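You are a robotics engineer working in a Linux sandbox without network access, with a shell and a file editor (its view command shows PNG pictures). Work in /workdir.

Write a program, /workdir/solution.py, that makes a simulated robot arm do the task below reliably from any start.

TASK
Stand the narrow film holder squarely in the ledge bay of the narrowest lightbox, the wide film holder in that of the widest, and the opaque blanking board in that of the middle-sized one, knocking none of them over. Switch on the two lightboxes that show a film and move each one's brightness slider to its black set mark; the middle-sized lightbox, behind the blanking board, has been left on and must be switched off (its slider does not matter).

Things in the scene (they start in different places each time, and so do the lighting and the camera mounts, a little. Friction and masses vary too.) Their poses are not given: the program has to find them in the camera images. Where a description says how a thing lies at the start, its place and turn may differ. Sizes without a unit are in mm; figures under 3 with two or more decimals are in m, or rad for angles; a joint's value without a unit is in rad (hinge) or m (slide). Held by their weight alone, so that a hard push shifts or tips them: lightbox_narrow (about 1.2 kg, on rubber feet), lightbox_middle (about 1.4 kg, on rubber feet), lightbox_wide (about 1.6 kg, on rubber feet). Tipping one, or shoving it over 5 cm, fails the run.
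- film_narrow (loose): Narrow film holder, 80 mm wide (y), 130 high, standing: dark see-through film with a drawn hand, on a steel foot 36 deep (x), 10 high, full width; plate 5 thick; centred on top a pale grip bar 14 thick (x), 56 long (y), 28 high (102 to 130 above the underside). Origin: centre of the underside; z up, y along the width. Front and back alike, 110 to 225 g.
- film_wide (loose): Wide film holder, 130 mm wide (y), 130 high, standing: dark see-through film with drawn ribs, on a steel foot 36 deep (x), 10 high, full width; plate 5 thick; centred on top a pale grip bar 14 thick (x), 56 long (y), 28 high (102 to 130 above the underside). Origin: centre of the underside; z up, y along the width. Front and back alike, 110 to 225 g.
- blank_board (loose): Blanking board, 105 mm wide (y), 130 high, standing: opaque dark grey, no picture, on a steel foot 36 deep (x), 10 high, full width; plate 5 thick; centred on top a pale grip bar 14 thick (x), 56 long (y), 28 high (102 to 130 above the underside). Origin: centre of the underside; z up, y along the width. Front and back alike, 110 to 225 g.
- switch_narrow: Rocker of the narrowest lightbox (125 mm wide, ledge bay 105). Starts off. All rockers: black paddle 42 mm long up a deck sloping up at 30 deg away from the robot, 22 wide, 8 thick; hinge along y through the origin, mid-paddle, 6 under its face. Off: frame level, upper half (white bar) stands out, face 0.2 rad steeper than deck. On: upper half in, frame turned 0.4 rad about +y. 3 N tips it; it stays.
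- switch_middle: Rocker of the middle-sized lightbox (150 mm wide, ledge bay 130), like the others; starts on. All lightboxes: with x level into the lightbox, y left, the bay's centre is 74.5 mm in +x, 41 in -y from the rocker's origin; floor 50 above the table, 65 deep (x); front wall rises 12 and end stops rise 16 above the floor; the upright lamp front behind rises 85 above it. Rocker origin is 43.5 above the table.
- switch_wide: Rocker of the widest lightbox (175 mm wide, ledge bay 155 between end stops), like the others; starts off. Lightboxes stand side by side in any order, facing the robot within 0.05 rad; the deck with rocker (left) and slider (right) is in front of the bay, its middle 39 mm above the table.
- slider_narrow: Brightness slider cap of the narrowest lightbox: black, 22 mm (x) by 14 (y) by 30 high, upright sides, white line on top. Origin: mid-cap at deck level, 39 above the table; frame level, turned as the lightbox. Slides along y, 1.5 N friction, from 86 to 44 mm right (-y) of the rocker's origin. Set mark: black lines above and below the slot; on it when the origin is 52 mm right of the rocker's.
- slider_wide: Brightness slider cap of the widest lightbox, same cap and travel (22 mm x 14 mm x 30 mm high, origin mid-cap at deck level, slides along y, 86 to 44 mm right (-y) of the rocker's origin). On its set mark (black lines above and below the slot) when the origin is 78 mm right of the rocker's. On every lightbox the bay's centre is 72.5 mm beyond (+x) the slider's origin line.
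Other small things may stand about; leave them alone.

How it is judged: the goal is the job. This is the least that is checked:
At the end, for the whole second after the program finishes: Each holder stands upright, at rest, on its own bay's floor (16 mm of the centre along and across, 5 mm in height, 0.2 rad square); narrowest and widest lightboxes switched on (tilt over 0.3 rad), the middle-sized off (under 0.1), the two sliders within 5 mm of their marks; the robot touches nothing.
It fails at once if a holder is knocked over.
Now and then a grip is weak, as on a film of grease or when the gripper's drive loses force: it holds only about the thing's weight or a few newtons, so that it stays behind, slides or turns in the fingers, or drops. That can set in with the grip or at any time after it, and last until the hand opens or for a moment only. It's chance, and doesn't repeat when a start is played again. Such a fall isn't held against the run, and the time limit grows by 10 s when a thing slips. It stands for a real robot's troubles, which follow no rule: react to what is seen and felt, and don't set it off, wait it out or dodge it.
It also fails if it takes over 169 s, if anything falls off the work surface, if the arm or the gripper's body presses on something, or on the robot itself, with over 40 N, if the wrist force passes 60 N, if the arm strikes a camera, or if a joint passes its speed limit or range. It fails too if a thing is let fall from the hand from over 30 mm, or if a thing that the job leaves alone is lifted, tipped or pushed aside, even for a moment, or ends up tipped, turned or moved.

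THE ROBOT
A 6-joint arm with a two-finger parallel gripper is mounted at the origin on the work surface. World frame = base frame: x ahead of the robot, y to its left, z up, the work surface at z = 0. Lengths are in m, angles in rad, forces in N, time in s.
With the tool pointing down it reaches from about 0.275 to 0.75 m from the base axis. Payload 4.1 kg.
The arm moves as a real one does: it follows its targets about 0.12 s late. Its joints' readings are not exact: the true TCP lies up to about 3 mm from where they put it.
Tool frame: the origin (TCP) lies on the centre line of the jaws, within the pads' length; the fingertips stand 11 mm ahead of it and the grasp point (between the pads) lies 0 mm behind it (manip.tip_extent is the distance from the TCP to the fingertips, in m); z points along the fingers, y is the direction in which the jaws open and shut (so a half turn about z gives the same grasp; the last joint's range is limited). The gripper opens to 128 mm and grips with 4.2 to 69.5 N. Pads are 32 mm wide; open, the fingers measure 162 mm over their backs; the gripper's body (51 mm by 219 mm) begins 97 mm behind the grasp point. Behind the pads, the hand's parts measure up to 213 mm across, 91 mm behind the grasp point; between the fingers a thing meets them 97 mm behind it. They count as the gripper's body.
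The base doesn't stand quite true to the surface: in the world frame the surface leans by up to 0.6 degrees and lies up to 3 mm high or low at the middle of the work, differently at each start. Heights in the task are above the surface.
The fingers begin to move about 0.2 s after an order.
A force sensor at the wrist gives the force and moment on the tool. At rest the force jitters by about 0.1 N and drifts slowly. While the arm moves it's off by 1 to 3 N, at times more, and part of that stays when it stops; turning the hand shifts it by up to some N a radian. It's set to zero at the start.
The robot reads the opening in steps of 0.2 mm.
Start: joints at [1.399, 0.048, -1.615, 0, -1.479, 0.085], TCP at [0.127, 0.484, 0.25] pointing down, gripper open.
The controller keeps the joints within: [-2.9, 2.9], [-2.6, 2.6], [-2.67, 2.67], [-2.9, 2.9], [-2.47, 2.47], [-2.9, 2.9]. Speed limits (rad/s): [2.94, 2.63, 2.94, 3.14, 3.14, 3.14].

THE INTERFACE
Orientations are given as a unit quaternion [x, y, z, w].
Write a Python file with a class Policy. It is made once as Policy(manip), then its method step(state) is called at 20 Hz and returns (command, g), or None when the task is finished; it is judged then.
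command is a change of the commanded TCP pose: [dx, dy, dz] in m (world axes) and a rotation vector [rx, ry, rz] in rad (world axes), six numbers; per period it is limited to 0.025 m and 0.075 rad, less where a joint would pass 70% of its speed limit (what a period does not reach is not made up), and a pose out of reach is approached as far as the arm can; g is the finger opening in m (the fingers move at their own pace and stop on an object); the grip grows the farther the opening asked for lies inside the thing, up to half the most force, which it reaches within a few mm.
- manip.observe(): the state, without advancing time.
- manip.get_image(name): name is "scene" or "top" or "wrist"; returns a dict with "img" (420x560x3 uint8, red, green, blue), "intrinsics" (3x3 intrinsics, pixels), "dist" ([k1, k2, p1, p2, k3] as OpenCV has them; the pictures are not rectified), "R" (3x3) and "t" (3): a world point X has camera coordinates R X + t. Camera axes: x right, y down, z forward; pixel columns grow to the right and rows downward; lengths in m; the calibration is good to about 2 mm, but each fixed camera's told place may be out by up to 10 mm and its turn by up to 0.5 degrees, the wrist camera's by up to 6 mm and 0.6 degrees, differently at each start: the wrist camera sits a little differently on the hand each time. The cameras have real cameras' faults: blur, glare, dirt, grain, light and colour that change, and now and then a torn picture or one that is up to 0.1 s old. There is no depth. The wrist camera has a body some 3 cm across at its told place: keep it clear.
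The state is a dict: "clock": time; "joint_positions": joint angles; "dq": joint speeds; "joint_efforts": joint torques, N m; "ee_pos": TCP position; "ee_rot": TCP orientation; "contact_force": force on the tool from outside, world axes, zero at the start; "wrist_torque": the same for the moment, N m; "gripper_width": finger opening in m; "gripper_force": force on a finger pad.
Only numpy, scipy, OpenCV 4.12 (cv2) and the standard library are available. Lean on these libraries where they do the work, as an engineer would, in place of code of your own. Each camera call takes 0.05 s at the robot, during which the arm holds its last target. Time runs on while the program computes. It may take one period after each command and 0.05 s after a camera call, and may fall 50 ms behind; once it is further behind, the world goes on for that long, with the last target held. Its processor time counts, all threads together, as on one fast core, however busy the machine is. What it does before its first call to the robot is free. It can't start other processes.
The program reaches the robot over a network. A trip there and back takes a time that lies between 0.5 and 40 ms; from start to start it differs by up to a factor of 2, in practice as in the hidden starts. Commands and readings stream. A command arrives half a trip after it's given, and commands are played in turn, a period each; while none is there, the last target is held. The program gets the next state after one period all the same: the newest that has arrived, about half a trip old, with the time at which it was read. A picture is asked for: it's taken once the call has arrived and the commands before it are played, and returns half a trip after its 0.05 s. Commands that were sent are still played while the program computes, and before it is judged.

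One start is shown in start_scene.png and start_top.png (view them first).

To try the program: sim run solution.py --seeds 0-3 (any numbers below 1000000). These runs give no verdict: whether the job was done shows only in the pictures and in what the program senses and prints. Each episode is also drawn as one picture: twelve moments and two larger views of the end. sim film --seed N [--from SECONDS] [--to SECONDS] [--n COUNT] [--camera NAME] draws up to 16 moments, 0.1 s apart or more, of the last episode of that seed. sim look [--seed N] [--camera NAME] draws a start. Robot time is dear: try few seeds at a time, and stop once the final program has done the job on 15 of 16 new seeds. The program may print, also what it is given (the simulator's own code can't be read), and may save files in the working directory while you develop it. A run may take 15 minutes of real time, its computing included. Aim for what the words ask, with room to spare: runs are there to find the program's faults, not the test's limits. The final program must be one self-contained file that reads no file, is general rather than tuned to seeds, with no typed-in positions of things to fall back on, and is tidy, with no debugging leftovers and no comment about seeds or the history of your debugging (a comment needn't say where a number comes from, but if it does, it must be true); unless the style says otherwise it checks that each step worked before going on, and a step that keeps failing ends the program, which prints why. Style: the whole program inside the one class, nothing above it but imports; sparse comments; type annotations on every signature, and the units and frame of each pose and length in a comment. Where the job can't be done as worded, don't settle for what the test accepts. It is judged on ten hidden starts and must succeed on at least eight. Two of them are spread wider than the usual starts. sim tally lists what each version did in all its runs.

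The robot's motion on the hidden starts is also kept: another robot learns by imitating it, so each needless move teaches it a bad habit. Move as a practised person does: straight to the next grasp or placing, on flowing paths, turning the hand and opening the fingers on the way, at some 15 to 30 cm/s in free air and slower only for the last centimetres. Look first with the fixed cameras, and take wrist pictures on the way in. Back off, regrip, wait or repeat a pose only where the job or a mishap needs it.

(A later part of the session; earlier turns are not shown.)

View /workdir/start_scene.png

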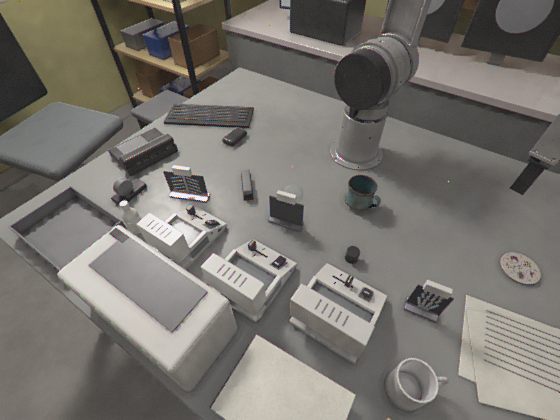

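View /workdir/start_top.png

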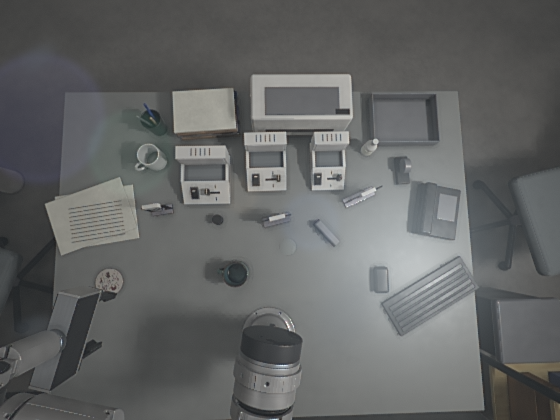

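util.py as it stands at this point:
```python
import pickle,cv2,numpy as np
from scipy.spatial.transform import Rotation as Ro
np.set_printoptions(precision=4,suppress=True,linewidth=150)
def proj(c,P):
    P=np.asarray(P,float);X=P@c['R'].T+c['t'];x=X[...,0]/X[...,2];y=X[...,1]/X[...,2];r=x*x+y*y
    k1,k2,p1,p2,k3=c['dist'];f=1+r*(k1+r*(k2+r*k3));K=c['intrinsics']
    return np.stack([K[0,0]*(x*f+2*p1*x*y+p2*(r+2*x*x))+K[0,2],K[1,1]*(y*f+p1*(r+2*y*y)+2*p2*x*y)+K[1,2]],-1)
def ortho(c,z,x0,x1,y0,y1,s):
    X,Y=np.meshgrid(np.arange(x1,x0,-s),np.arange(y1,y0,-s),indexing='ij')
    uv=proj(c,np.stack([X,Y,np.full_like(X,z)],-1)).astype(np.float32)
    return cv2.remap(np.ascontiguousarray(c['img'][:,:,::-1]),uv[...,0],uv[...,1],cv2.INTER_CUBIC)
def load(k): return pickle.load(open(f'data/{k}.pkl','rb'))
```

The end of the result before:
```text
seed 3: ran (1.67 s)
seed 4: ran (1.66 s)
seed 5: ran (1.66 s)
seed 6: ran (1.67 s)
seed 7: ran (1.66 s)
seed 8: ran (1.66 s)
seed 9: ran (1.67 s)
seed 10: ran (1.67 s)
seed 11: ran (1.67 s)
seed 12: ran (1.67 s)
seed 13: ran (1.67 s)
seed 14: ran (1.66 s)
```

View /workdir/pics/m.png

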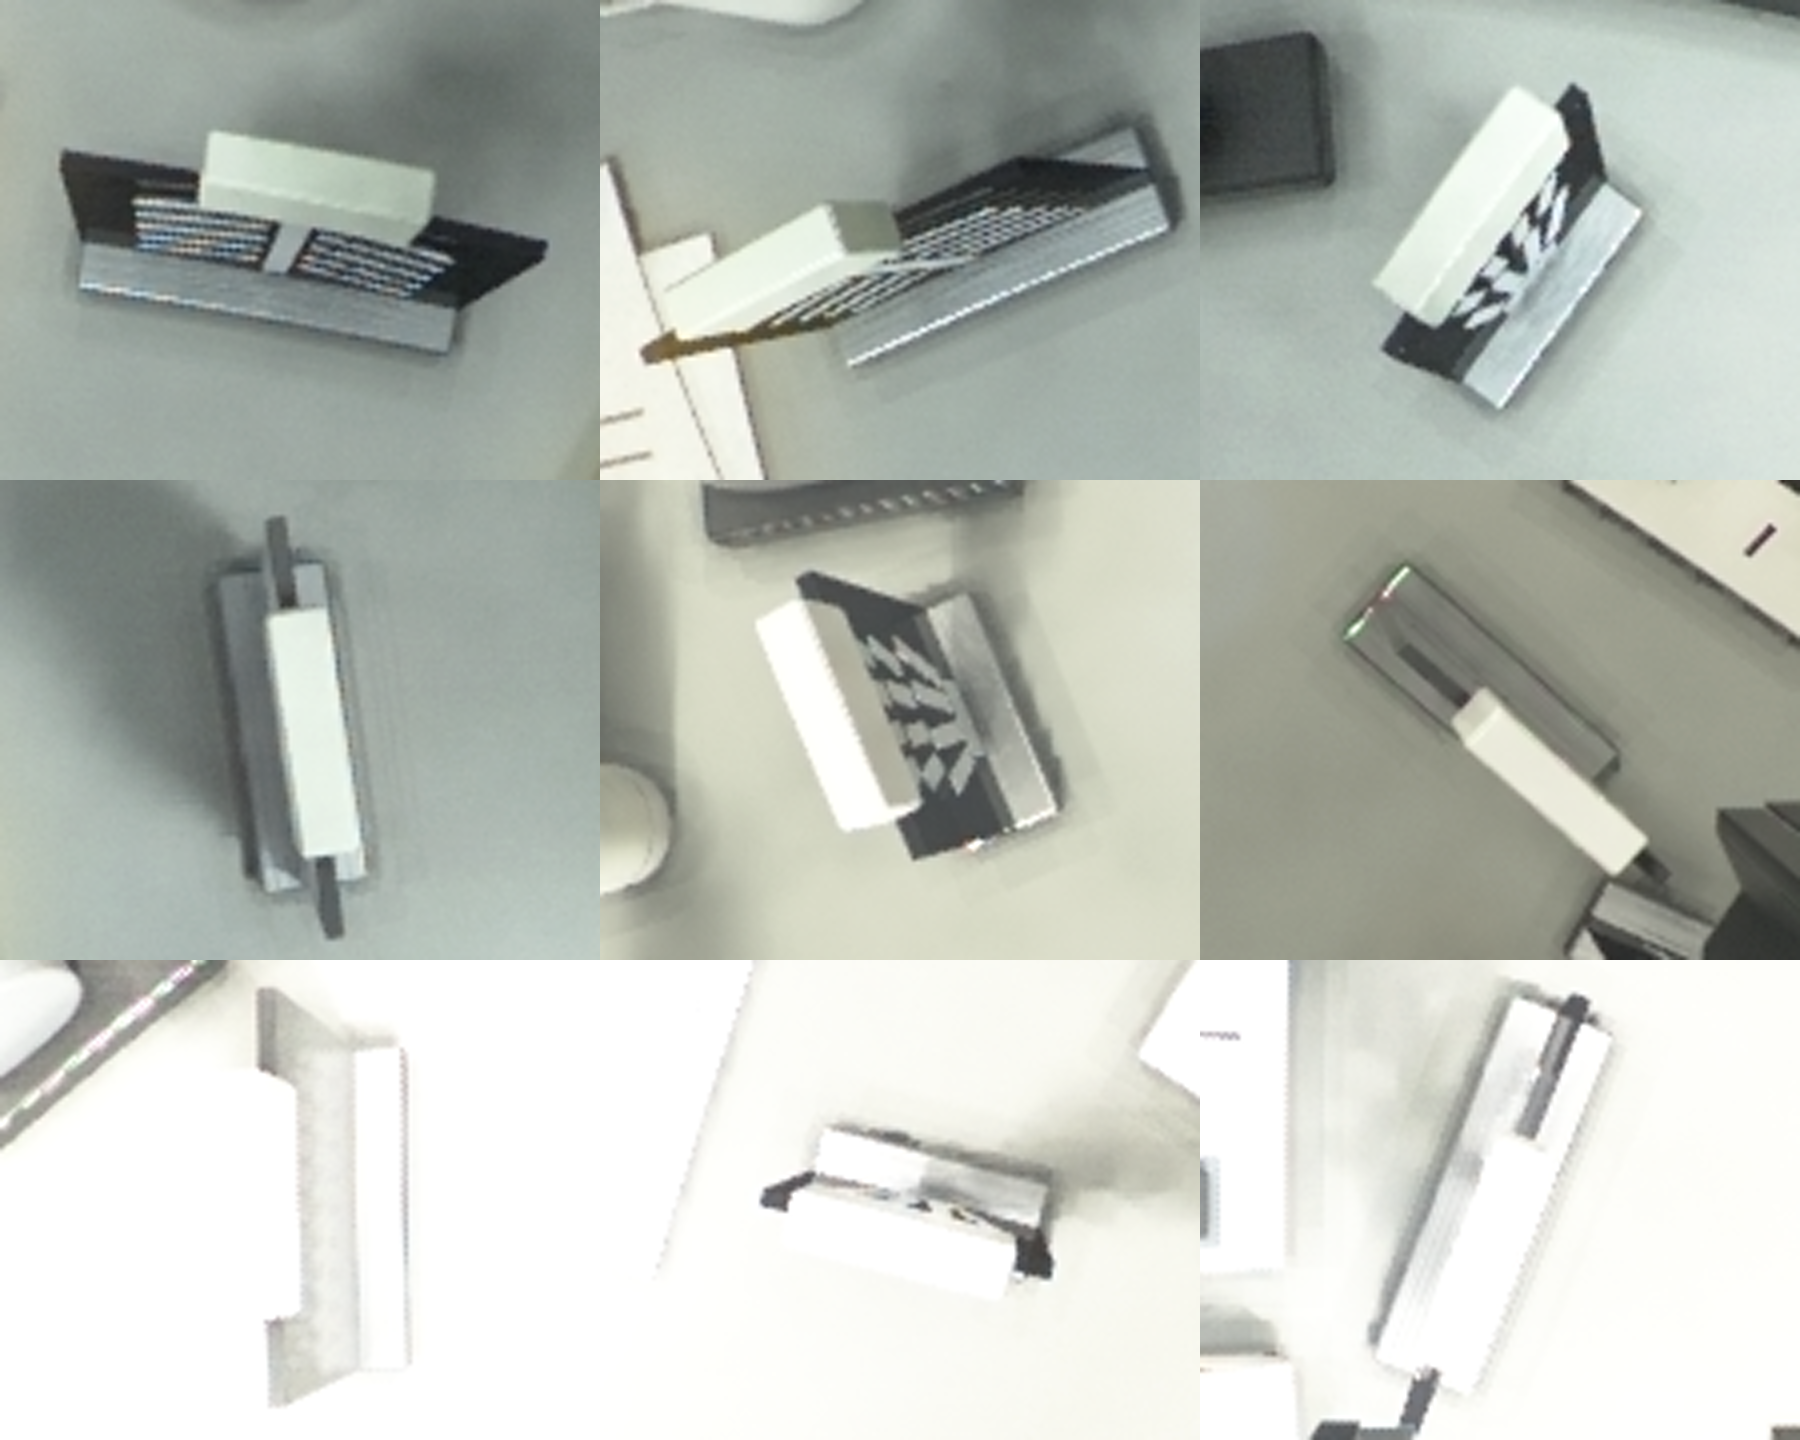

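```bash
cd /workdir; python3 -c "
from util import *
A=[];B=[]
for k in range(12):
    L,_=load(f's{k}')
    A.append(ortho(L[0],.05,.2,.78,-.6,.6,.0018));B.append(cv2.resize(L[1]['img'][110:400,70:520,::-1],None,fx=1.45,fy=1.45,interpolation=cv2.INTER_CUBIC))
g=lambda A:np.vstack([np.hstack(A[i:i+3]) for i in range(0,12,3)])
cv2.imwrite('pics/m.png',g(A));cv2.imwrite('pics/m2.png',g(B))
"
```

View /workdir/pics/m.png

View /workdir/pics/m2.png

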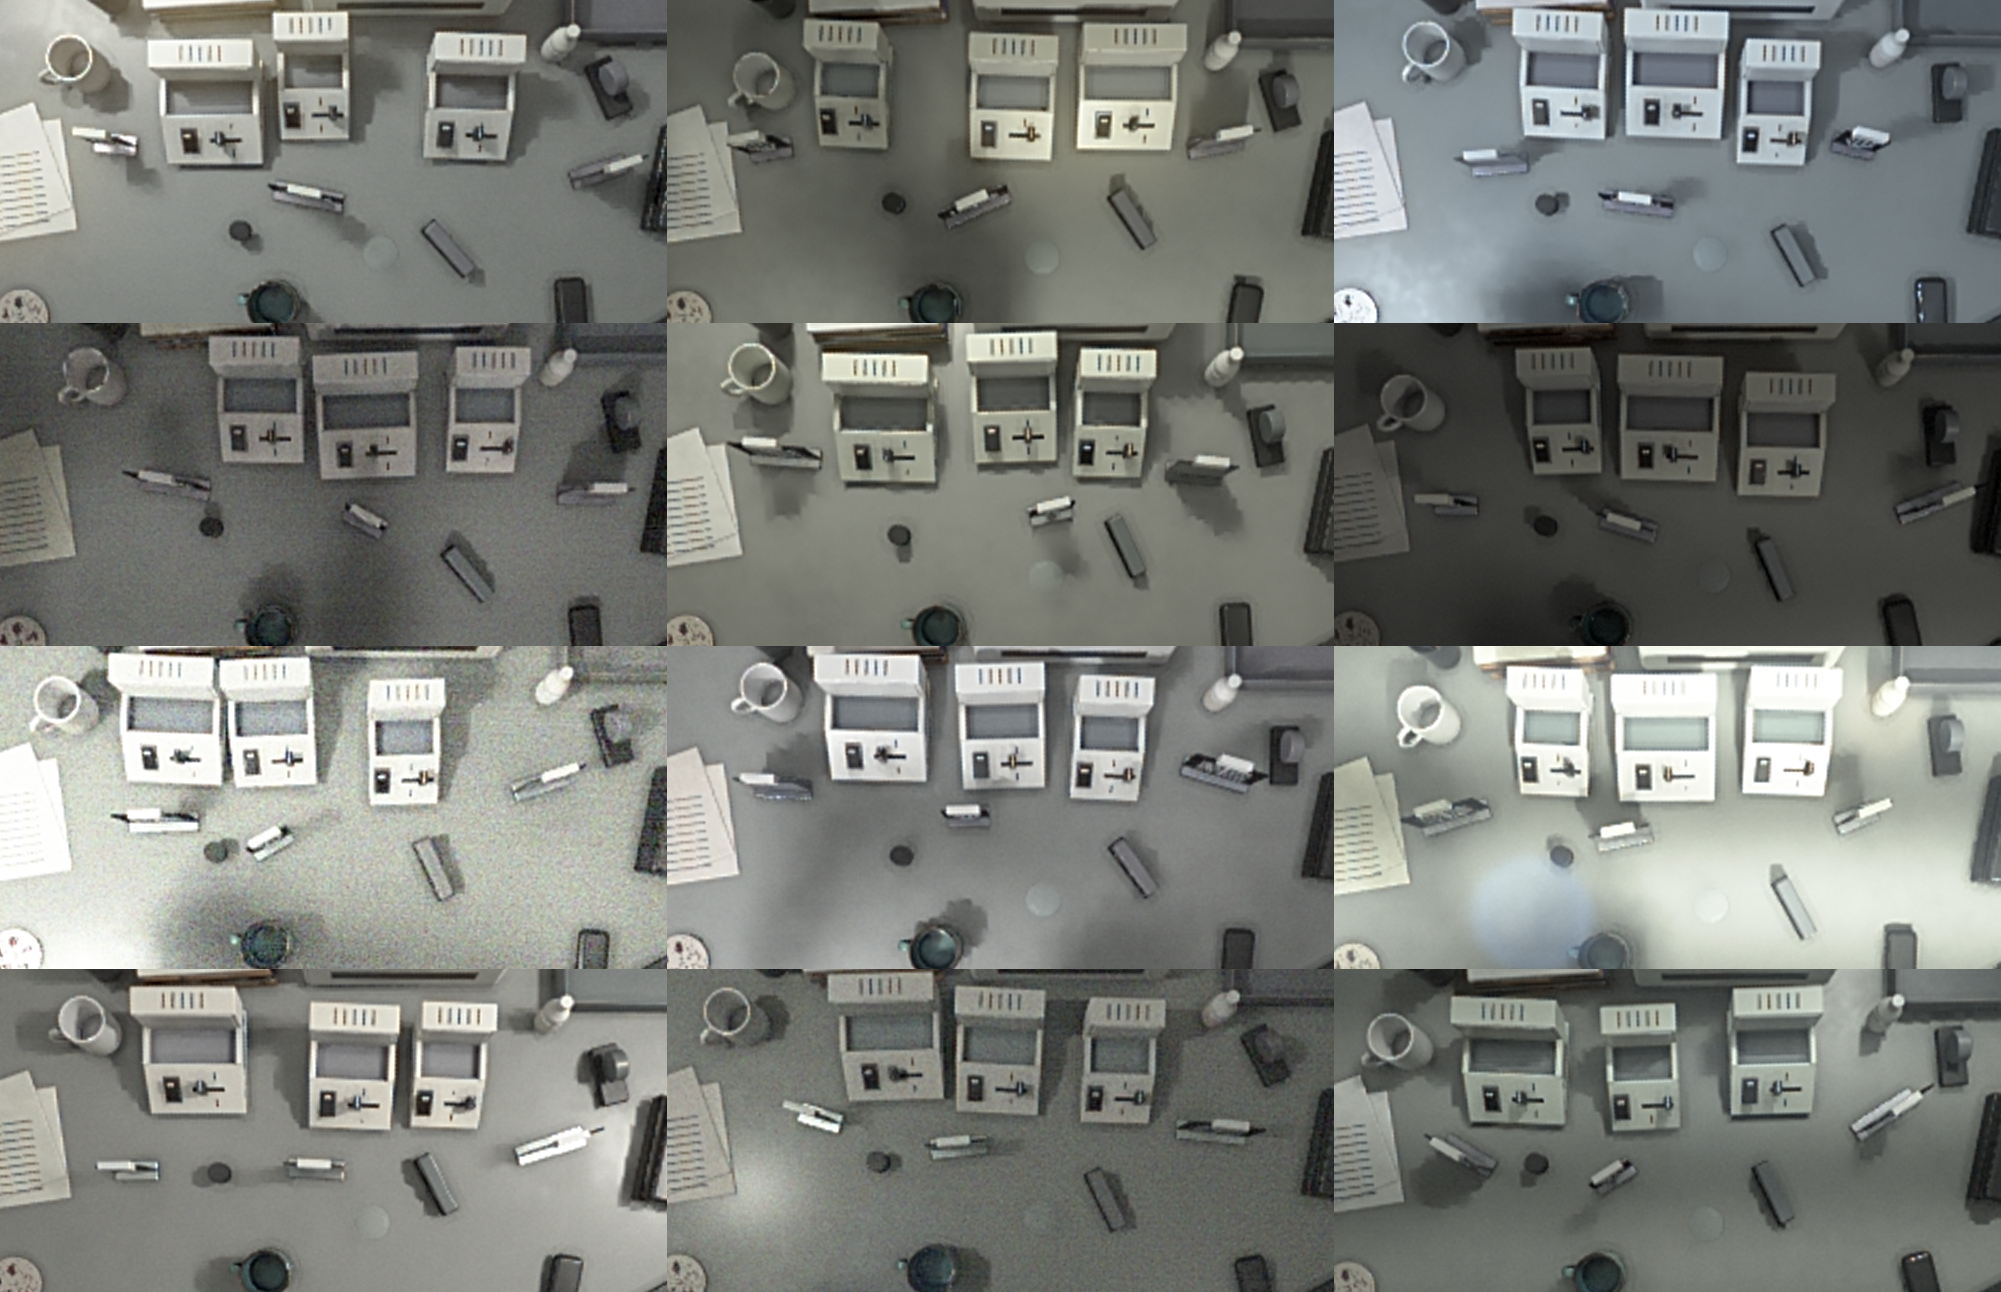

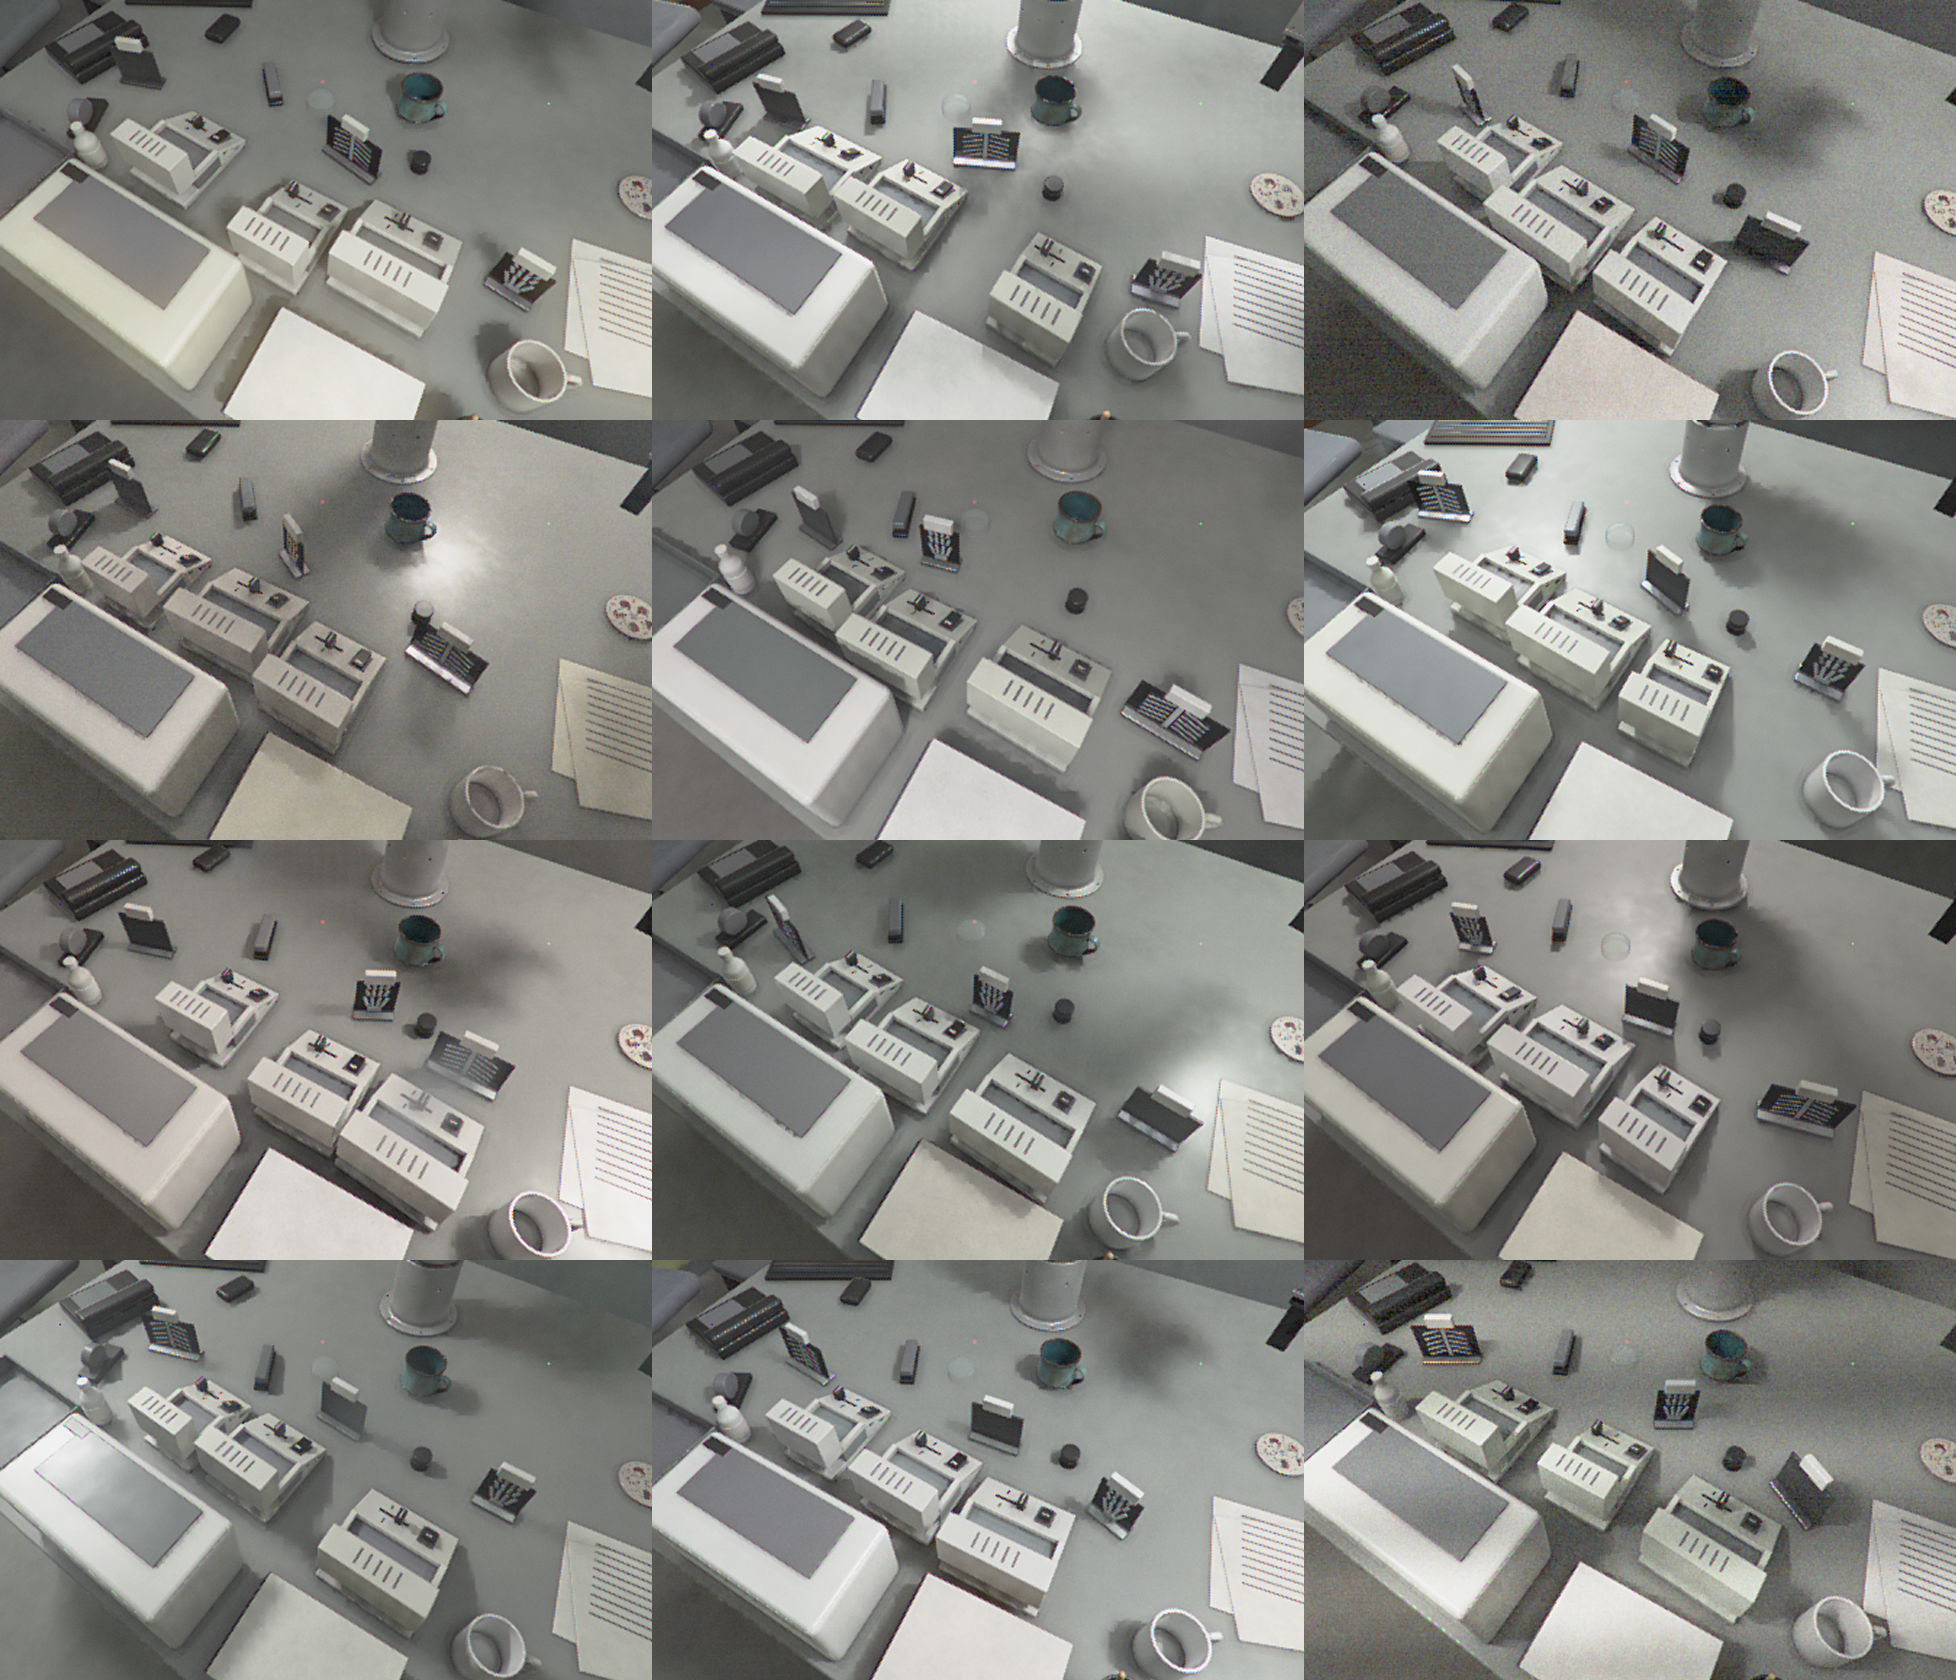

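```bash
cd /workdir; cat > part_head.py <<'E'
import itertools
from collections import deque
from types import SimpleNamespace
from typing import Any, Generator, Iterable, Optional, Sequence

import cv2
import numpy as np
from scipy.spatial.transform import Rotation


class Policy:
    """Sets the lightboxes' controls from left to right, then stands each holder in its bay.

    Lengths are in m, angles in rad, forces in N, times in s, unless marked mm or px.
    A hand pose is (x, y, z, yaw) of the TCP in the world frame, tool pointing down, yaw the
    heading of the tool's x axis. A thing's pose is (x, y, yaw) in the world frame, on the table.
    Lightbox frame: origin on the table under the bay's centre, x into the box, y left, z up.
    Holder frame: origin at the centre of the underside, y along the width, z up.
    """

    Act = Generator[tuple, None, Any]

    NAMES = ("narrow lightbox", "middle lightbox", "wide lightbox",
             "narrow film holder", "blanking board", "wide film holder")
    BOXES, HOLDERS = (0, 1, 2), (3, 4, 5)  # holder k + 3 belongs in lightbox k
    WIDTH = (0.125, 0.150, 0.175, 0.080, 0.105, 0.130)
    WANT_ON = (True, False, True)
    MARK = (-0.011, -0.024, -0.037)  # y of the set marks, lightbox frame
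    ROCKER = np.array([-0.0745, 0.041, 0.0435])  # hinge, lightbox frame
    SLIDER_X, FLOOR = -0.0725, 0.050  # the slot's x and the bay floor's z, lightbox frame

    # Where each part starts in the estimate: the table's height and two slopes, each camera's
    # shift and turn (camera frame), one picture's own shift (world frame), the things' poses.
    TABLE, CAMERA, JITTER, THINGS = 0, {"top": 3, "scene": 9, "wrist": 15}, 21, 24
E
cat > part_vis.py <<'E'

    # ---- edge models ----

    def _edges(self, lines: Iterable[tuple], solids: Sequence[tuple], pitch: float) -> SimpleNamespace:
        """Samples lines (from, to, towards the brighter side, signed, two face normals); input in mm.

        A line with face normals shows only as an outline. Solids are (low, high) corners that hide lines.
        """
        rows = []
        for start, end, bright, signed, normal_a, normal_b in lines:
            span = np.subtract(end, start)
            length = np.linalg.norm(span)
            count = max(1, round(length / pitch))
            for share in (np.arange(count) + 0.5) / count:
                rows.append([*(start + share * span) / 1000, *span / length, *bright, *normal_a, *normal_b, signed])
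        table = np.array(rows)
        return SimpleNamespace(points=table[:, 0:3], along=table[:, 3:6], bright=table[:, 6:9],
                               faces=table[:, 9:15].reshape(-1, 2, 3), signed=table[:, 15] > 0,
                               solids=np.reshape(solids, (-1, 2, 3)) / 1000)

    def _patch(self, corners: Sequence[Sequence[float]], shade: int, sides: Sequence[int] = (0, 1, 2, 3)) -> list:
        """Sides of a flat quadrilateral (mm) that is brighter (1) or darker (-1) than its surroundings."""
        quad, zero = np.array(corners, float), np.zeros(3)
        return [(quad[i], quad[(i + 1) % 4], shade * self._unit(quad.mean(0) - (quad[i] + quad[(i + 1) % 4]) / 2),
                 True, zero, zero) for i in sides]

    def _block(self, low: Sequence[float], high: Sequence[float], shade: int) -> list:
        """Outline of a block (mm) that is brighter (1), darker (-1) or either (0)."""
        ends, axes, lines = np.array([low, high], float), np.eye(3), []
        for axis, side_a, side_b in itertools.product(range(3), (0, 1), (0, 1)):
            a, b = (axis + 1) % 3, (axis + 2) % 3
            line = ends.copy()
            line[:, a], line[:, b] = ends[side_a, a], ends[side_b, b]
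            normal_a, normal_b = axes[a] * (2 * side_a - 1), axes[b] * (2 * side_b - 1)
            lines.append((*line, -(shade or 1) * (normal_a + normal_b), shade != 0, normal_a, normal_b))
        return lines

    def _lightbox_model(self, box: int) -> SimpleNamespace:
        """The fixed edges of a lightbox, written in mm in its frame."""
        def level(x0: float, x1: float, y0: float, y1: float, z: float) -> list:
            return [(x0, y0, z), (x0, y1, z), (x1, y1, z), (x1, y0, z)]

        def deck(x0: float, x1: float, y0: float, y1: float) -> list:
            return [(x, y, 39 + (x + 72.5) * np.tan(np.pi / 6)) for x, y, _ in level(x0, x1, y0, y1, 0)]

        half, mark = 500 * self.WIDTH[box], 1000 * self.MARK[box]
        lines = self._patch(deck(-111.5, -33.5, -half, half), 1, (0, 1, 3))
        lines += self._patch(deck(-94, -51, 26, 56), -1)
        lines += self._patch(deck(-76, -69, -52.5, 4.5), -1)
        for x in (-100, -57):
            lines += self._patch(deck(x, x + 12, mark - 1.5, mark + 1.5), -1, (1, 3))
        for y in (-half, half - 10):
            lines += self._patch(level(-32.5, 32.5, y, y + 10, 66), 1, (1, 3))
        lines += self._patch(level(-32.5, 32.5, 10 - half, half - 10, 62), -1, (0,))
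        lines += self._patch(level(-32.5, 32.5, 10 - half, half - 10, 50), -1, (2,))
        lines += self._patch(level(32.5, 77.5, -half, half, 135), 1, (1, 2, 3))
        for y in range(-32, 33, 16):
            lines += self._patch(level(43, 68, y - 2, y + 2, 135), -1, (1, 3))
        return self._edges(lines, [((32.5, -half, 50), (77.5, half, 135))], 7)

    def _holder_model(self, holder: int) -> SimpleNamespace:
        """Grip bar, plate and foot, written in mm in the holder's frame."""
        half = 500 * self.WIDTH[holder]
        solids = [((-7, -28, 102), (7, 28, 130)), ((-2.5, -half, 10), (2.5, half, 104)),
                  ((-18, -half, 0), (18, half, 10))]
        lines = [line for solid, shade in zip(solids, (1, -1, 0)) for line in self._block(*solid, shade)]
        return self._edges(lines, solids, 6)

    def _rocker_model(self, on: bool) -> SimpleNamespace:
        """The paddle's white bar, written in mm in the lightbox frame."""
        slope = np.pi / 6 + (-0.2 if on else 0.2)
        bar = Rotation.from_euler("y", -slope).apply([(10.5, -6, 6), (10.5, 6, 6), (15.5, 6, 6), (15.5, -6, 6)])
        return self._edges(self._patch(bar + 1000 * self.ROCKER, 1), [], 2)

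    def _cap_model(self) -> SimpleNamespace:
        """The slider cap at y = 0 with its white line, written in mm in the lightbox frame."""
        line = self._patch([(-82, -1.2, 69), (-82, 1.2, 69), (-63, 1.2, 69), (-63, -1.2, 69)], 1, (1, 3))
        return self._edges(line + self._block((-83.5, -7, 44), (-61.5, 7, 69), -1), [], 3)

    def _finger_model(self, opening: float) -> SimpleNamespace:
        """The fingers' tips and backs on the camera's side, written in mm in the tool frame."""
        lines = []
        for side in (-1, 1):
            pad = [(16, side * (500 * opening + y), z) for y, z in ((1, 11), (8.5, 11), (8.5, 0), (1, 0))]
            back = [(17, side * (500 * opening + y), z) for y, z in ((9.5, 11), (15.5, 11), (19, -35), (9.5, -35))]
            lines += self._patch(pad, -1, (0,)) + self._patch(back, -1, (0, 1))
        return self._edges(lines, [], 2)

    # ---- geometry ----

    @staticmethod
    def _unit(vectors: np.ndarray) -> np.ndarray:
        return vectors / (np.linalg.norm(vectors, axis=-1, keepdims=True) + 1e-12)

    @staticmethod
    def _turn(yaw: float) -> np.ndarray:
        cos, sin = np.cos(yaw), np.sin(yaw)
        return np.array([[cos, -sin, 0], [sin, cos, 0], [0, 0, 1]])

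    def _pose(self, thing: int) -> np.ndarray:
        """The estimated (x, y, yaw), world frame; writing to it changes the estimate."""
        return self.estimate[self.THINGS + 3 * thing:][:3]

    def _table(self, xy: np.ndarray) -> np.ndarray:
        """World z of the table under world points."""
        height, slope_x, slope_y = self.estimate[self.TABLE:][:3]
        return height + slope_x * (xy[..., 0] - 0.5) + slope_y * xy[..., 1]

    def _frame(self, pose: np.ndarray) -> tuple:
        """Rotation and world origin of a thing standing on the table."""
        _, slope_x, slope_y = self.estimate[self.TABLE:][:3]
        lean = np.array([[1, 0, -slope_x], [0, 1, -slope_y], [slope_x, slope_y, 1]])
        return lean @ self._turn(pose[2]), np.array([pose[0], pose[1], self._table(pose)])

    def _extrinsics(self, view: SimpleNamespace) -> tuple:
        """The corrected world-to-camera rotation and translation."""
        error = self.estimate[self.CAMERA[view.name]:][:6]
        turn = cv2.Rodrigues(error[3:])[0]
        jitter = self.estimate[self.JITTER:][:3] * (view.name == "wrist")
        return turn @ view.R, turn @ (view.t + view.R @ jitter) + error[:3]

    def _pixels(self, view: SimpleNamespace, points: np.ndarray) -> np.ndarray:
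        """Camera-frame points to px; far faster than cv2.projectPoints, which also makes Jacobians."""
        x, y = np.clip(points[..., :2] / points[..., 2:], -1.4, 1.4).T
        k1, k2, p1, p2, k3 = view.dist
        r2 = x * x + y * y
        radial = 1 + r2 * (k1 + r2 * (k2 + r2 * k3)) + 2 * (p1 * y + p2 * x)
        return np.array([view.K[0, 0] * (x * radial + p2 * r2) + view.K[0, 2],
                         view.K[1, 1] * (y * radial + p1 * r2) + view.K[1, 2]]).T

    def _project(self, view: SimpleNamespace, model: SimpleNamespace, frame: tuple,
                 masked: bool = True) -> SimpleNamespace:
        """The visible edge points: px, normals towards the brighter side, and px per m of world shift."""
        rotation, origin = frame
        cam_r, cam_t = self._extrinsics(view)
        rays = rotation.T @ (-cam_r.T @ cam_t - origin) - model.points
        facing = np.einsum("nfk,nk->nf", model.faces, rays)
        shown = facing[:, 0] * facing[:, 1] <= 0
        for low, high in model.solids:
            near, far = (low + 3e-4 - model.points) / rays, (high - 3e-4 - model.points) / rays
            shown &= np.maximum(np.minimum(near, far).max(1), 0) > np.maximum(near, far).min(1)
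        world = model.points[shown] @ rotation.T + origin
        camera = world @ cam_r.T + cam_t
        nudged = self._pixels(view, camera + 1e-4 * np.vstack([np.zeros(3), cam_r.T])[:, None])
        pixels, flow = nudged[0], np.moveaxis(nudged[1:] - nudged[0], 0, 2) / 1e-4
        along = np.einsum("nik,nk->ni", flow, model.along[shown] @ rotation.T)
        bright = np.einsum("nik,nk->ni", flow, model.bright[shown] @ rotation.T)
        normals = self._unit(along[:, ::-1] * (1, -1))
        normals *= np.sign((normals * bright).sum(1, keepdims=True))
        keep = np.linalg.norm(along, axis=1) > 0.3 * np.linalg.norm(flow[:, 0], axis=1)
        if masked:
            keep &= self._sample(view.free, pixels[None])[0] > 0.99 if len(pixels) else False
        return SimpleNamespace(pixels=pixels[keep], normals=normals[keep], flow=flow[keep], world=world[keep],
                               camera=camera[keep], signed=model.signed[shown][keep])

    # ---- pictures ----

    @staticmethod
    def _sample(image: np.ndarray, pixels: np.ndarray) -> np.ndarray:
        return cv2.remap(image, np.ascontiguousarray(pixels, np.float32), None, cv2.INTER_LINEAR)

    def _view(self, name: str, shots: Sequence[dict]) -> SimpleNamespace:
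        """Gradients of a picture, or of the median of several, with its calibration."""
        greys = [cv2.cvtColor(shot["img"], cv2.COLOR_RGB2GRAY).astype(np.float32) for shot in shots]
        grey = greys[0] if len(greys) == 1 else np.median([g * (greys[0].mean() / g.mean()) for g in greys], axis=0)
        smooth = cv2.GaussianBlur(grey, (3, 3), 0.6)
        dx, dy = (cv2.Scharr(smooth, cv2.CV_32F, *order, scale=1 / 32) for order in ((1, 0), (0, 1)))
        size = cv2.magnitude(dx, dy)
        floor = 2 * float(np.median(size[::4, ::4])) + 0.5 + 0.015 * cv2.blur(grey, (15, 15))
        scale = 1 / cv2.magnitude(size, floor)
        free = np.zeros_like(grey)
        free[3:-3, 3:-3] = 1
        return SimpleNamespace(name=name, grey=grey, free=free, gradient=cv2.merge([dx / floor, dy / floor]),
                               direction=cv2.merge([dx * scale, dy * scale]), K=shots[0]["intrinsics"],
                               dist=shots[0]["dist"], R=shots[0]["R"], t=shots[0]["t"])

    def _response(self, field: np.ndarray, edges: SimpleNamespace, pixels: np.ndarray) -> np.ndarray:
        """The gradient across each edge point (columns) at several trial places (rows, px)."""
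        values = self._sample(field, pixels)
        across = values[..., 0] * edges.normals[:, 0] + values[..., 1] * edges.normals[:, 1]
        return np.where(edges.signed, across, 0.5 * np.abs(across))

    def _scores(self, view: SimpleNamespace, model: SimpleNamespace, frame: tuple, shifts: np.ndarray) -> np.ndarray:
        """How well the model fits (up to 1) when moved by each small world shift."""
        edges = self._project(view, model, frame)
        if len(edges.pixels) < 6:
            return np.zeros(len(shifts))
        moved = (shifts @ edges.flow.reshape(-1, 3).T).reshape(len(shifts), -1, 2) + edges.pixels
        return self._response(view.direction, edges, moved).mean(1)

    @staticmethod
    def _grid(reach_x: float, reach_y: float, step: float) -> np.ndarray:
        """Level shifts (x, y, 0) about zero."""
        xs, ys = (step * np.arange(-round(reach / step), round(reach / step) + 1) for reach in (reach_x, reach_y))
        return np.stack(np.meshgrid(xs, ys, [0.0], indexing="ij"), -1).reshape(-1, 3)

    # ---- estimation ----

    def _jacobian(self, view: SimpleNamespace, edges: SimpleNamespace, thing: Optional[int],
                  normals: np.ndarray) -> np.ndarray:
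        """Px along the given image normals per unit of the estimate; thing None is part of the hand."""
        by_world = np.einsum("ni,nik->nk", normals, edges.flow)
        by_camera = by_world @ view.R.T
        jacobian = np.zeros((len(by_world), len(self.estimate)))
        at = self.CAMERA[view.name]
        jacobian[:, at:at + 6] = np.hstack([by_camera, np.cross(edges.camera, by_camera)])
        if thing is not None:
            (x, y, z), (gx, gy, gz), pose = edges.world.T, by_world.T, self._pose(thing)
            jacobian[:, self.TABLE:self.TABLE + 3] = np.column_stack([gz, gz * (x - 0.5) - gx * z, gz * y - gy * z])
            jacobian[:, self.JITTER:self.JITTER + 3] = by_world * (view.name == "wrist")
            at = self.THINGS + 3 * thing
            jacobian[:, at:at + 3] = np.column_stack([gx, gy, gy * (x - pose[0]) - gx * (y - pose[1])])
        return jacobian

    def _match(self, view: SimpleNamespace, edges: SimpleNamespace, shift: np.ndarray, reach: float) -> tuple:
        """Distance (px) from each edge point to the nearest fitting edge in the picture, and a weight."""
        steps = np.arange(-4.0, 4.1)
        profile = self._response(view.gradient, edges, edges.pixels + shift + steps[:, None, None] * edges.normals)
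        before, here, after = profile[:-2], profile[1:-1], profile[2:]
        peak = (here >= before) & (here > after) & (here > 0.5)
        places = steps[1:-1, None] + np.clip((after - before) / (2 * (2 * here - before - after) + 1e-9), -0.5, 0.5)
        weights = peak * here ** 2 / (1 + here ** 2) * np.exp(-0.5 * (places / reach) ** 2)
        best = weights.argmax(0), np.arange(len(edges.pixels))
        return places[best] + edges.normals @ shift, weights[best] * np.where(edges.signed, 1, 0.4)

    def _lock_on(self, view: SimpleNamespace, edges: SimpleNamespace, thing: Optional[int]) -> np.ndarray:
        """The picture shift (px) that best lays the edges on the picture, within their uncertainty."""
        rows = np.array([self._jacobian(view, edges, thing, np.tile(axis, (len(edges.pixels), 1))).mean(0)
                         for axis in np.eye(2)])
        spread = rows @ self.covariance @ rows.T + np.eye(2)
        shifts = self._grid(*np.minimum(4 * np.sqrt(np.diag(spread)), 30), 1.0)[:, :2]
        scores = self._response(view.direction, edges, edges.pixels + shifts[:, None]).mean(1)
        return shifts[np.argmax(scores - 0.005 * (shifts @ np.linalg.inv(spread) * shifts).sum(1))]

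    def _fuse(self, view: SimpleNamespace, things: Iterable[Optional[int]]) -> list:
        """Iterated Kalman update from one picture; returns the things it shows where expected."""
        def edges_of(thing: Optional[int]) -> SimpleNamespace:
            if thing is None:
                return self._project(view, view.fingers, view.hand, masked=False)
            return self._project(view, self.models[thing], self._frame(self._pose(thing)))

        shifts = {}
        for thing in things:
            edges = edges_of(thing)
            if len(edges.pixels) >= 25:
                shift = self._lock_on(view, edges, thing)
                if self._match(view, edges, shift, 1.5)[1][edges.signed].mean() > 0.3:
                    shifts[thing] = shift
        prior, certainty = self.estimate.copy(), np.linalg.inv(self.covariance)
        for turn, reach in enumerate((2.0, 1.5, 1.0, 0.8)):
            information, pull = certainty.copy(), certainty @ (prior - self.estimate)
            for thing, shift in shifts.items():
                edges = edges_of(thing)
                if len(edges.pixels):
                    distances, weights = self._match(view, edges, shift * (turn == 0), reach)
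                    jacobian = self._jacobian(view, edges, thing, edges.normals)
                    information += jacobian.T * weights @ jacobian
                    pull += jacobian.T @ (weights * distances)
            self.estimate += np.linalg.solve(information, pull)
        self.covariance = np.linalg.inv(information)
        return list(shifts)

    def _loosen(self, at: int, spread: Sequence[float]) -> None:
        """Adds uncertainty (standard deviations) to a part of the estimate."""
        span = np.arange(at, at + len(spread))
        self.covariance[span, span] += np.square(spread)

    def _put(self, thing: int, pose: np.ndarray, spread: float) -> None:
        """Starts a thing's estimate afresh."""
        at = self.THINGS + 3 * thing
        self._pose(thing)[:] = pose
        self.covariance[at:at + 3] = self.covariance[:, at:at + 3] = 0
        self._loosen(at, (spread, spread, 10 * spread))

    # ---- the first look ----

    def _search(self, views: Sequence[SimpleNamespace], thing: int, centre: np.ndarray, yaws: Iterable[float],
                shifts: np.ndarray) -> tuple:
        """The best (score, pose) of a thing near a world place."""
        found = []
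        for yaw in yaws:
            frame = self._frame(np.array([centre[0], centre[1], yaw]))
            scores = np.mean([self._scores(view, self.models[thing], frame, shifts) for view in views], axis=0)
            found.append((scores.max(), np.append(centre[:2] + shifts[scores.argmax(), :2], yaw)))
        return max(found, key=lambda item: item[0])

    def _assign(self, options: Sequence[list], apart: float) -> Optional[tuple]:
        """One (score, pose) from each list, so that all stand apart and the total score is highest."""
        short = [sorted(found, key=lambda item: -item[0])[:8] for found in options]
        valid = [trio for trio in itertools.product(*short)
                 if all(np.linalg.norm(a[1][:2] - b[1][:2]) > apart for a, b in itertools.combinations(trio, 2))]
        return max(valid, key=lambda trio: sum(score for score, _ in trio), default=None)

    def _find_lightboxes(self, top: SimpleNamespace) -> Optional[tuple]:
        tiles = self._grid(0.1, 0.4, 0.1) + (0.63, 0, 0)
        shifts, fine = self._grid(0.048, 0.048, 0.004), self._grid(0.004, 0.004, 0.001)
        options = []
        for box in self.BOXES:
            rough = sorted((self._search([top], box, tile, [0.0], shifts) for tile in tiles), key=lambda item: -item[0])
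            options.append([self._search([top], box, pose, (-0.04, 0.0, 0.04), fine) for _, pose in rough[:6]])
        return self._assign(options, 0.12)

    def _bar_places(self, top: SimpleNamespace, scene: SimpleNamespace) -> list:
        """World places within reach where something pale stands at a grip bar's height over something dark."""
        step = 0.003
        xs, ys = np.arange(0.2, 0.75, step), np.arange(-0.62, 0.62, step)
        places = np.stack(np.meshgrid(xs, ys, [0.0], indexing="ij"), -1)[:, :, 0]
        disc = cv2.getStructuringElement(cv2.MORPH_ELLIPSE, (17, 17))
        score = np.zeros(places.shape[:2], np.float32)
        for view, height, operation in ((top, 0.125, cv2.MORPH_TOPHAT), (scene, 0.118, cv2.MORPH_TOPHAT),
                                        (scene, 0.09, cv2.MORPH_BLACKHAT)):
            cam_r, cam_t = self._extrinsics(view)
            plan = self._sample(view.grey, self._pixels(view, (places + (0, 0, height)) @ cam_r.T + cam_t))
            contrast = cv2.morphologyEx(np.log(cv2.blur(plan, (3, 3)) + 20), operation, disc)
            score += cv2.GaussianBlur(np.tanh(contrast / 0.4), (0, 0), 3)
        reach = np.linalg.norm(places, axis=2)
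        score[(reach < 0.26) | (reach > 0.76)] = 0
        for box in self.BOXES:
            offset = np.abs(places[..., :2] - self._pose(box)[:2] + (0.017, 0))
            score[(offset[..., 0] < 0.105) & (offset[..., 1] < self.WIDTH[box] / 2 + 0.02)] = 0
        peaks = (score == cv2.dilate(score, np.ones((9, 9), np.uint8))) & (score > 0)
        return list(places[peaks][np.argsort(-score[peaks])[:16]])

    def _find_holders(self, views: Sequence[SimpleNamespace]) -> Optional[tuple]:
        shifts, fine = self._grid(0.018, 0.018, 0.003), self._grid(0.009, 0.009, 0.0015)
        yaws = np.arange(-1.5, 1.6, 0.2)
        rough = sorted((self._search(views, 4, place, yaws, shifts) for place in self._bar_places(*views)),
                       key=lambda item: -item[0])
        options = [[self._search(views, holder, pose, pose[2] + np.arange(-0.21, 0.22, 0.07), fine)
                    for _, pose in rough[:7]] for holder in self.HOLDERS]
        return self._assign(options, 0.05)

    def _survey(self, views: Sequence[SimpleNamespace]) -> bool:
        """Finds everything in the top and scene views; the lightboxes also bring the two into register."""
        self.estimate = np.zeros(self.THINGS + 18)
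        self.covariance = np.diag(np.square([0.002, 0.006, 0.006] + ([0.006] * 3 + [0.005] * 3) * 2
                                            + [0.003] * 3 + [0.006] * 3 + [0.001] * 3 + [1.0] * 18))
        for things in (self.BOXES, self.HOLDERS):
            found = self._find_lightboxes(views[0]) if things == self.BOXES else self._find_holders(views)
            if found is None or min(score for score, _ in found) < 0.2:
                return False
            for thing, (_, pose) in zip(things, found):
                self._put(thing, pose, 0.03 if things == self.BOXES else 0.01)
            for view in views:
                self._fuse(view, things)
        return True
E
cat > off.py <<'E'
from util import *
import time,sys
from types import SimpleNamespace
ns={}
exec(open('part_head.py').read()+open('part_vis.py').read(),ns)
P=ns['Policy']
def mk():
    p=P(); p.models=[p._lightbox_model(k) for k in range(3)]+[p._holder_model(k) for k in range(3,6)]; return p
def draw(p,v,img,things,S=3,extra=[]):
    im=cv2.resize(np.ascontiguousarray(img[:,:,::-1]),None,fx=S,fy=S,interpolation=cv2.INTER_CUBIC)
    E=[(p._project(v,p.models[t],p._frame(p._pose(t))),[(0,0,255),(0,255,0),(255,80,0)][t%3]) for t in things]+[(e,(255,0,255)) for e in extra]
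    for e,c in E:
        for q in e.pixels: cv2.circle(im,tuple(np.round((q+.5)*S-.5).astype(int)),1,c,-1)
    return im
def start(p,L):
    return [p._view(n,[l for l in L if l['name']==n][:3]) for n in ('top','scene')]
if __name__=='__main__':
    A=[];B=[]
    for k in [f's{i}' for i in range(12)]+['a0','a1','a2']:
        L,_=load(k);p=mk();t=time.process_time();V=start(p,L)
        oa=p._assign
        def asg(o,a):
            r=oa(o,a); 
            print('   ',[round(s,2) for s,_ in r],'others',[[round(s2,2) for s2,q in oo if np.linalg.norm(q[:2]-pp[:2])<.03][:1] for _,pp in r for oo in o],'rest',round(max([s for oo in o for s,q in oo if all(np.linalg.norm(q[:2]-pp[:2])>.05 for _,pp in r)]+[0]),2)); return r
        p._assign=asg
        np.set_printoptions(legacy='1.25')
        ok=p._survey(V);print(k,ok,round(time.process_time()-t,2))
        A.append(draw(p,V[0],L[0]['img'],range(6),2)[220:520,200:900]);B.append(draw(p,V[1],L[1]['img'],range(6),2)[240:760,180:1000])
    g=lambda A:np.vstack([np.hstack(A[i:i+3]) for i in range(0,15,3)])
    cv2.imwrite('pics/m.png',g(A));cv2.imwrite('pics/m2.png',g(B))
E
OMP_NUM_THREADS=1 OPENBLAS_NUM_THREADS=1 python3 off.py
```

```text
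    [0.87, 0.86, 0.88] others [[0.87], [0.54], [0.46], [0.6], [0.86], [0.57], [0.56], [0.61], [0.88]] rest 0.34
    [0.63, 0.56, 0.62] others [[0.52], [0.43], [0.35], [0.54], [0.56], [0.46], [0.35], [0.46], [0.62]] rest 0.42
s0 True 5.43
    [0.87, 0.89, 0.9] others [[0.87], [0.59], [0.51], [0.61], [0.89], [0.6], [0.58], [0.66], [0.9]] rest 0.43
    [0.64, 0.55, 0.51] others [[0.64], [0.44], [0.36], [0.42], [0.55], [0.46], [0.4], [0.46], [0.51]] rest 0.33
s1 True 3.17
    [0.88, 0.87, 0.9] others [[0.88], [0.51], [0.45], [0.61], [0.87], [0.57], [0.59], [0.64], [0.9]] rest 0.44
    [0.66, 0.35, 0.57] others [[0.66], [0.53], [0.39], [0.33], [0.35], [0.37], [0.32], [0.41], [0.57]] rest 0.33
s2 True 1.66
    [0.87, 0.88, 0.88] others [[0.87], [0.55], [0.49], [0.63], [0.88], [0.57], [0.55], [0.63], [0.88]] rest 0.36
    [0.52, 0.5, 0.29] others [[0.52], [0.42], [0.33], [0.36], [0.5], [0.43], [0.33], [0.31], [0.29]] rest 0.27
s3 True 1.62
    [0.87, 0.88, 0.82] others [[0.87], [0.59], [0.5], [0.61], [0.88], [0.56], [0.57], [0.6], [0.82]] rest 0.38
    [0.64, 0.64, 0.74] others [[0.63], [0.4], [0.36], [0.46], [0.64], [0.49], [0.51], [0.61], [0.74]] rest 0.4
s4 True 2.08
    [0.87, 0.88, 0.89] others [[0.87], [0.64], [0.54], [0.61], [0.88], [0.59], [0.58], [0.65], [0.89]] rest 0.4
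    [0.58, 0.61, 0.62] others [[0.58], [0.4], [0.34], [0.53], [0.61], [0.47], [0.45], [0.53], [0.62]] rest 0.36
s5 True 2.21
    [0.82, 0.86, 0.86] others [[0.82], [0.55], [0.44], [0.59], [0.86], [0.53], [0.56], [0.6], [0.86]] rest 0.39
    [0.71, 0.62, 0.38] others [[0.71], [0.47], [0.4], [0.49], [0.62], [0.47], [0.35], [0.38], [0.38]] rest 0.33
s6 True 2.36
    [0.88, 0.89, 0.89] others [[0.88], [0.62], [0.49], [0.64], [0.89], [0.64], [0.58], [0.65], [0.89]] rest 0.39
    [0.58, 0.52, 0.67] others [[0.58], [0.38], [0.32], [0.33], [0.52], [0.35], [0.41], [0.53], [0.67]] rest 0.41
s7 True 2.26
    [0.85, 0.82, 0.86] others [[0.85], [0.57], [0.49], [0.56], [0.82], [0.55], [0.56], [0.61], [0.86]] rest 0.36
    [0.3, 0.41, 0.71] others [[0.3], [0.32], [0.28], [0.39], [0.41], [0.41], [0.39], [0.53], [0.71]] rest 0.28
s8 True 1.81
    [0.8, 0.82, 0.79] others [[0.8], [0.54], [0.49], [0.56], [0.82], [0.51], [0.5], [0.55], [0.79]] rest 0.35
    [0.63, 0.55, 0.54] others [[0.61], [0.41], [0.35], [0.44], [0.55], [0.42], [0.37], [0.43], [0.54]] rest 0.41
s9 True 3.43
    [0.82, 0.83, 0.81] others [[0.82], [0.5], [0.41], [0.56], [0.83], [0.44], [0.52], [0.56], [0.81]] rest 0.32
    [0.59, 0.36, 0.72] others [[0.59], [0.4], [0.31], [0.37], [0.36], [0.36], [0.46], [0.63], [0.72]] rest 0.32
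s10 True 2.02
    [0.86, 0.86, 0.86] others [[0.86], [0.54], [0.48], [0.58], [0.86], [0.52], [0.55], [0.61], [0.86]] rest 0.35
    [0.64, 0.5, 0.57] others [[0.64], [0.42], [0.36], [0.37], [0.5], [0.39], [0.38], [0.48], [0.57]] rest 0.31
s11 True 1.79
    [0.86, 0.88, 0.88] others [[0.86], [0.61], [0.59], [0.63], [0.88], [0.63], [0.57], [0.63], [0.88]] rest 0.37
    [0.38, 0.65, 0.57] others [[0.38], [0.35], [0.34], [0.51], [0.65], [0.53], [0.34], [0.5], [0.57]] rest 0.38
a0 True 2.31
    [0.88, 0.88, 0.9] others [[0.88], [0.53], [0.53], [0.61], [0.88], [0.59], [0.58], [0.64], [0.9]] rest 0.43
    [0.62, 0.31, 0.68] others [[0.62], [0.52], [0.42], [0.33], [0.31], [0.28], [0.44], [0.48], [0.68]] rest 0.31
a1 True 1.88
    [0.74, 0.79, 0.83] others [[0.74], [0.43], [0.37], [0.53], [0.79], [0.54], [0.48], [0.58], [0.83]] rest 0.28
    [0.64, 0.62, 0.61] others [[0.64], [0.44], [0.4], [0.44], [0.62], [0.45], [0.4], [0.43], [0.61]] rest 0.35
a2 True 1.83
```

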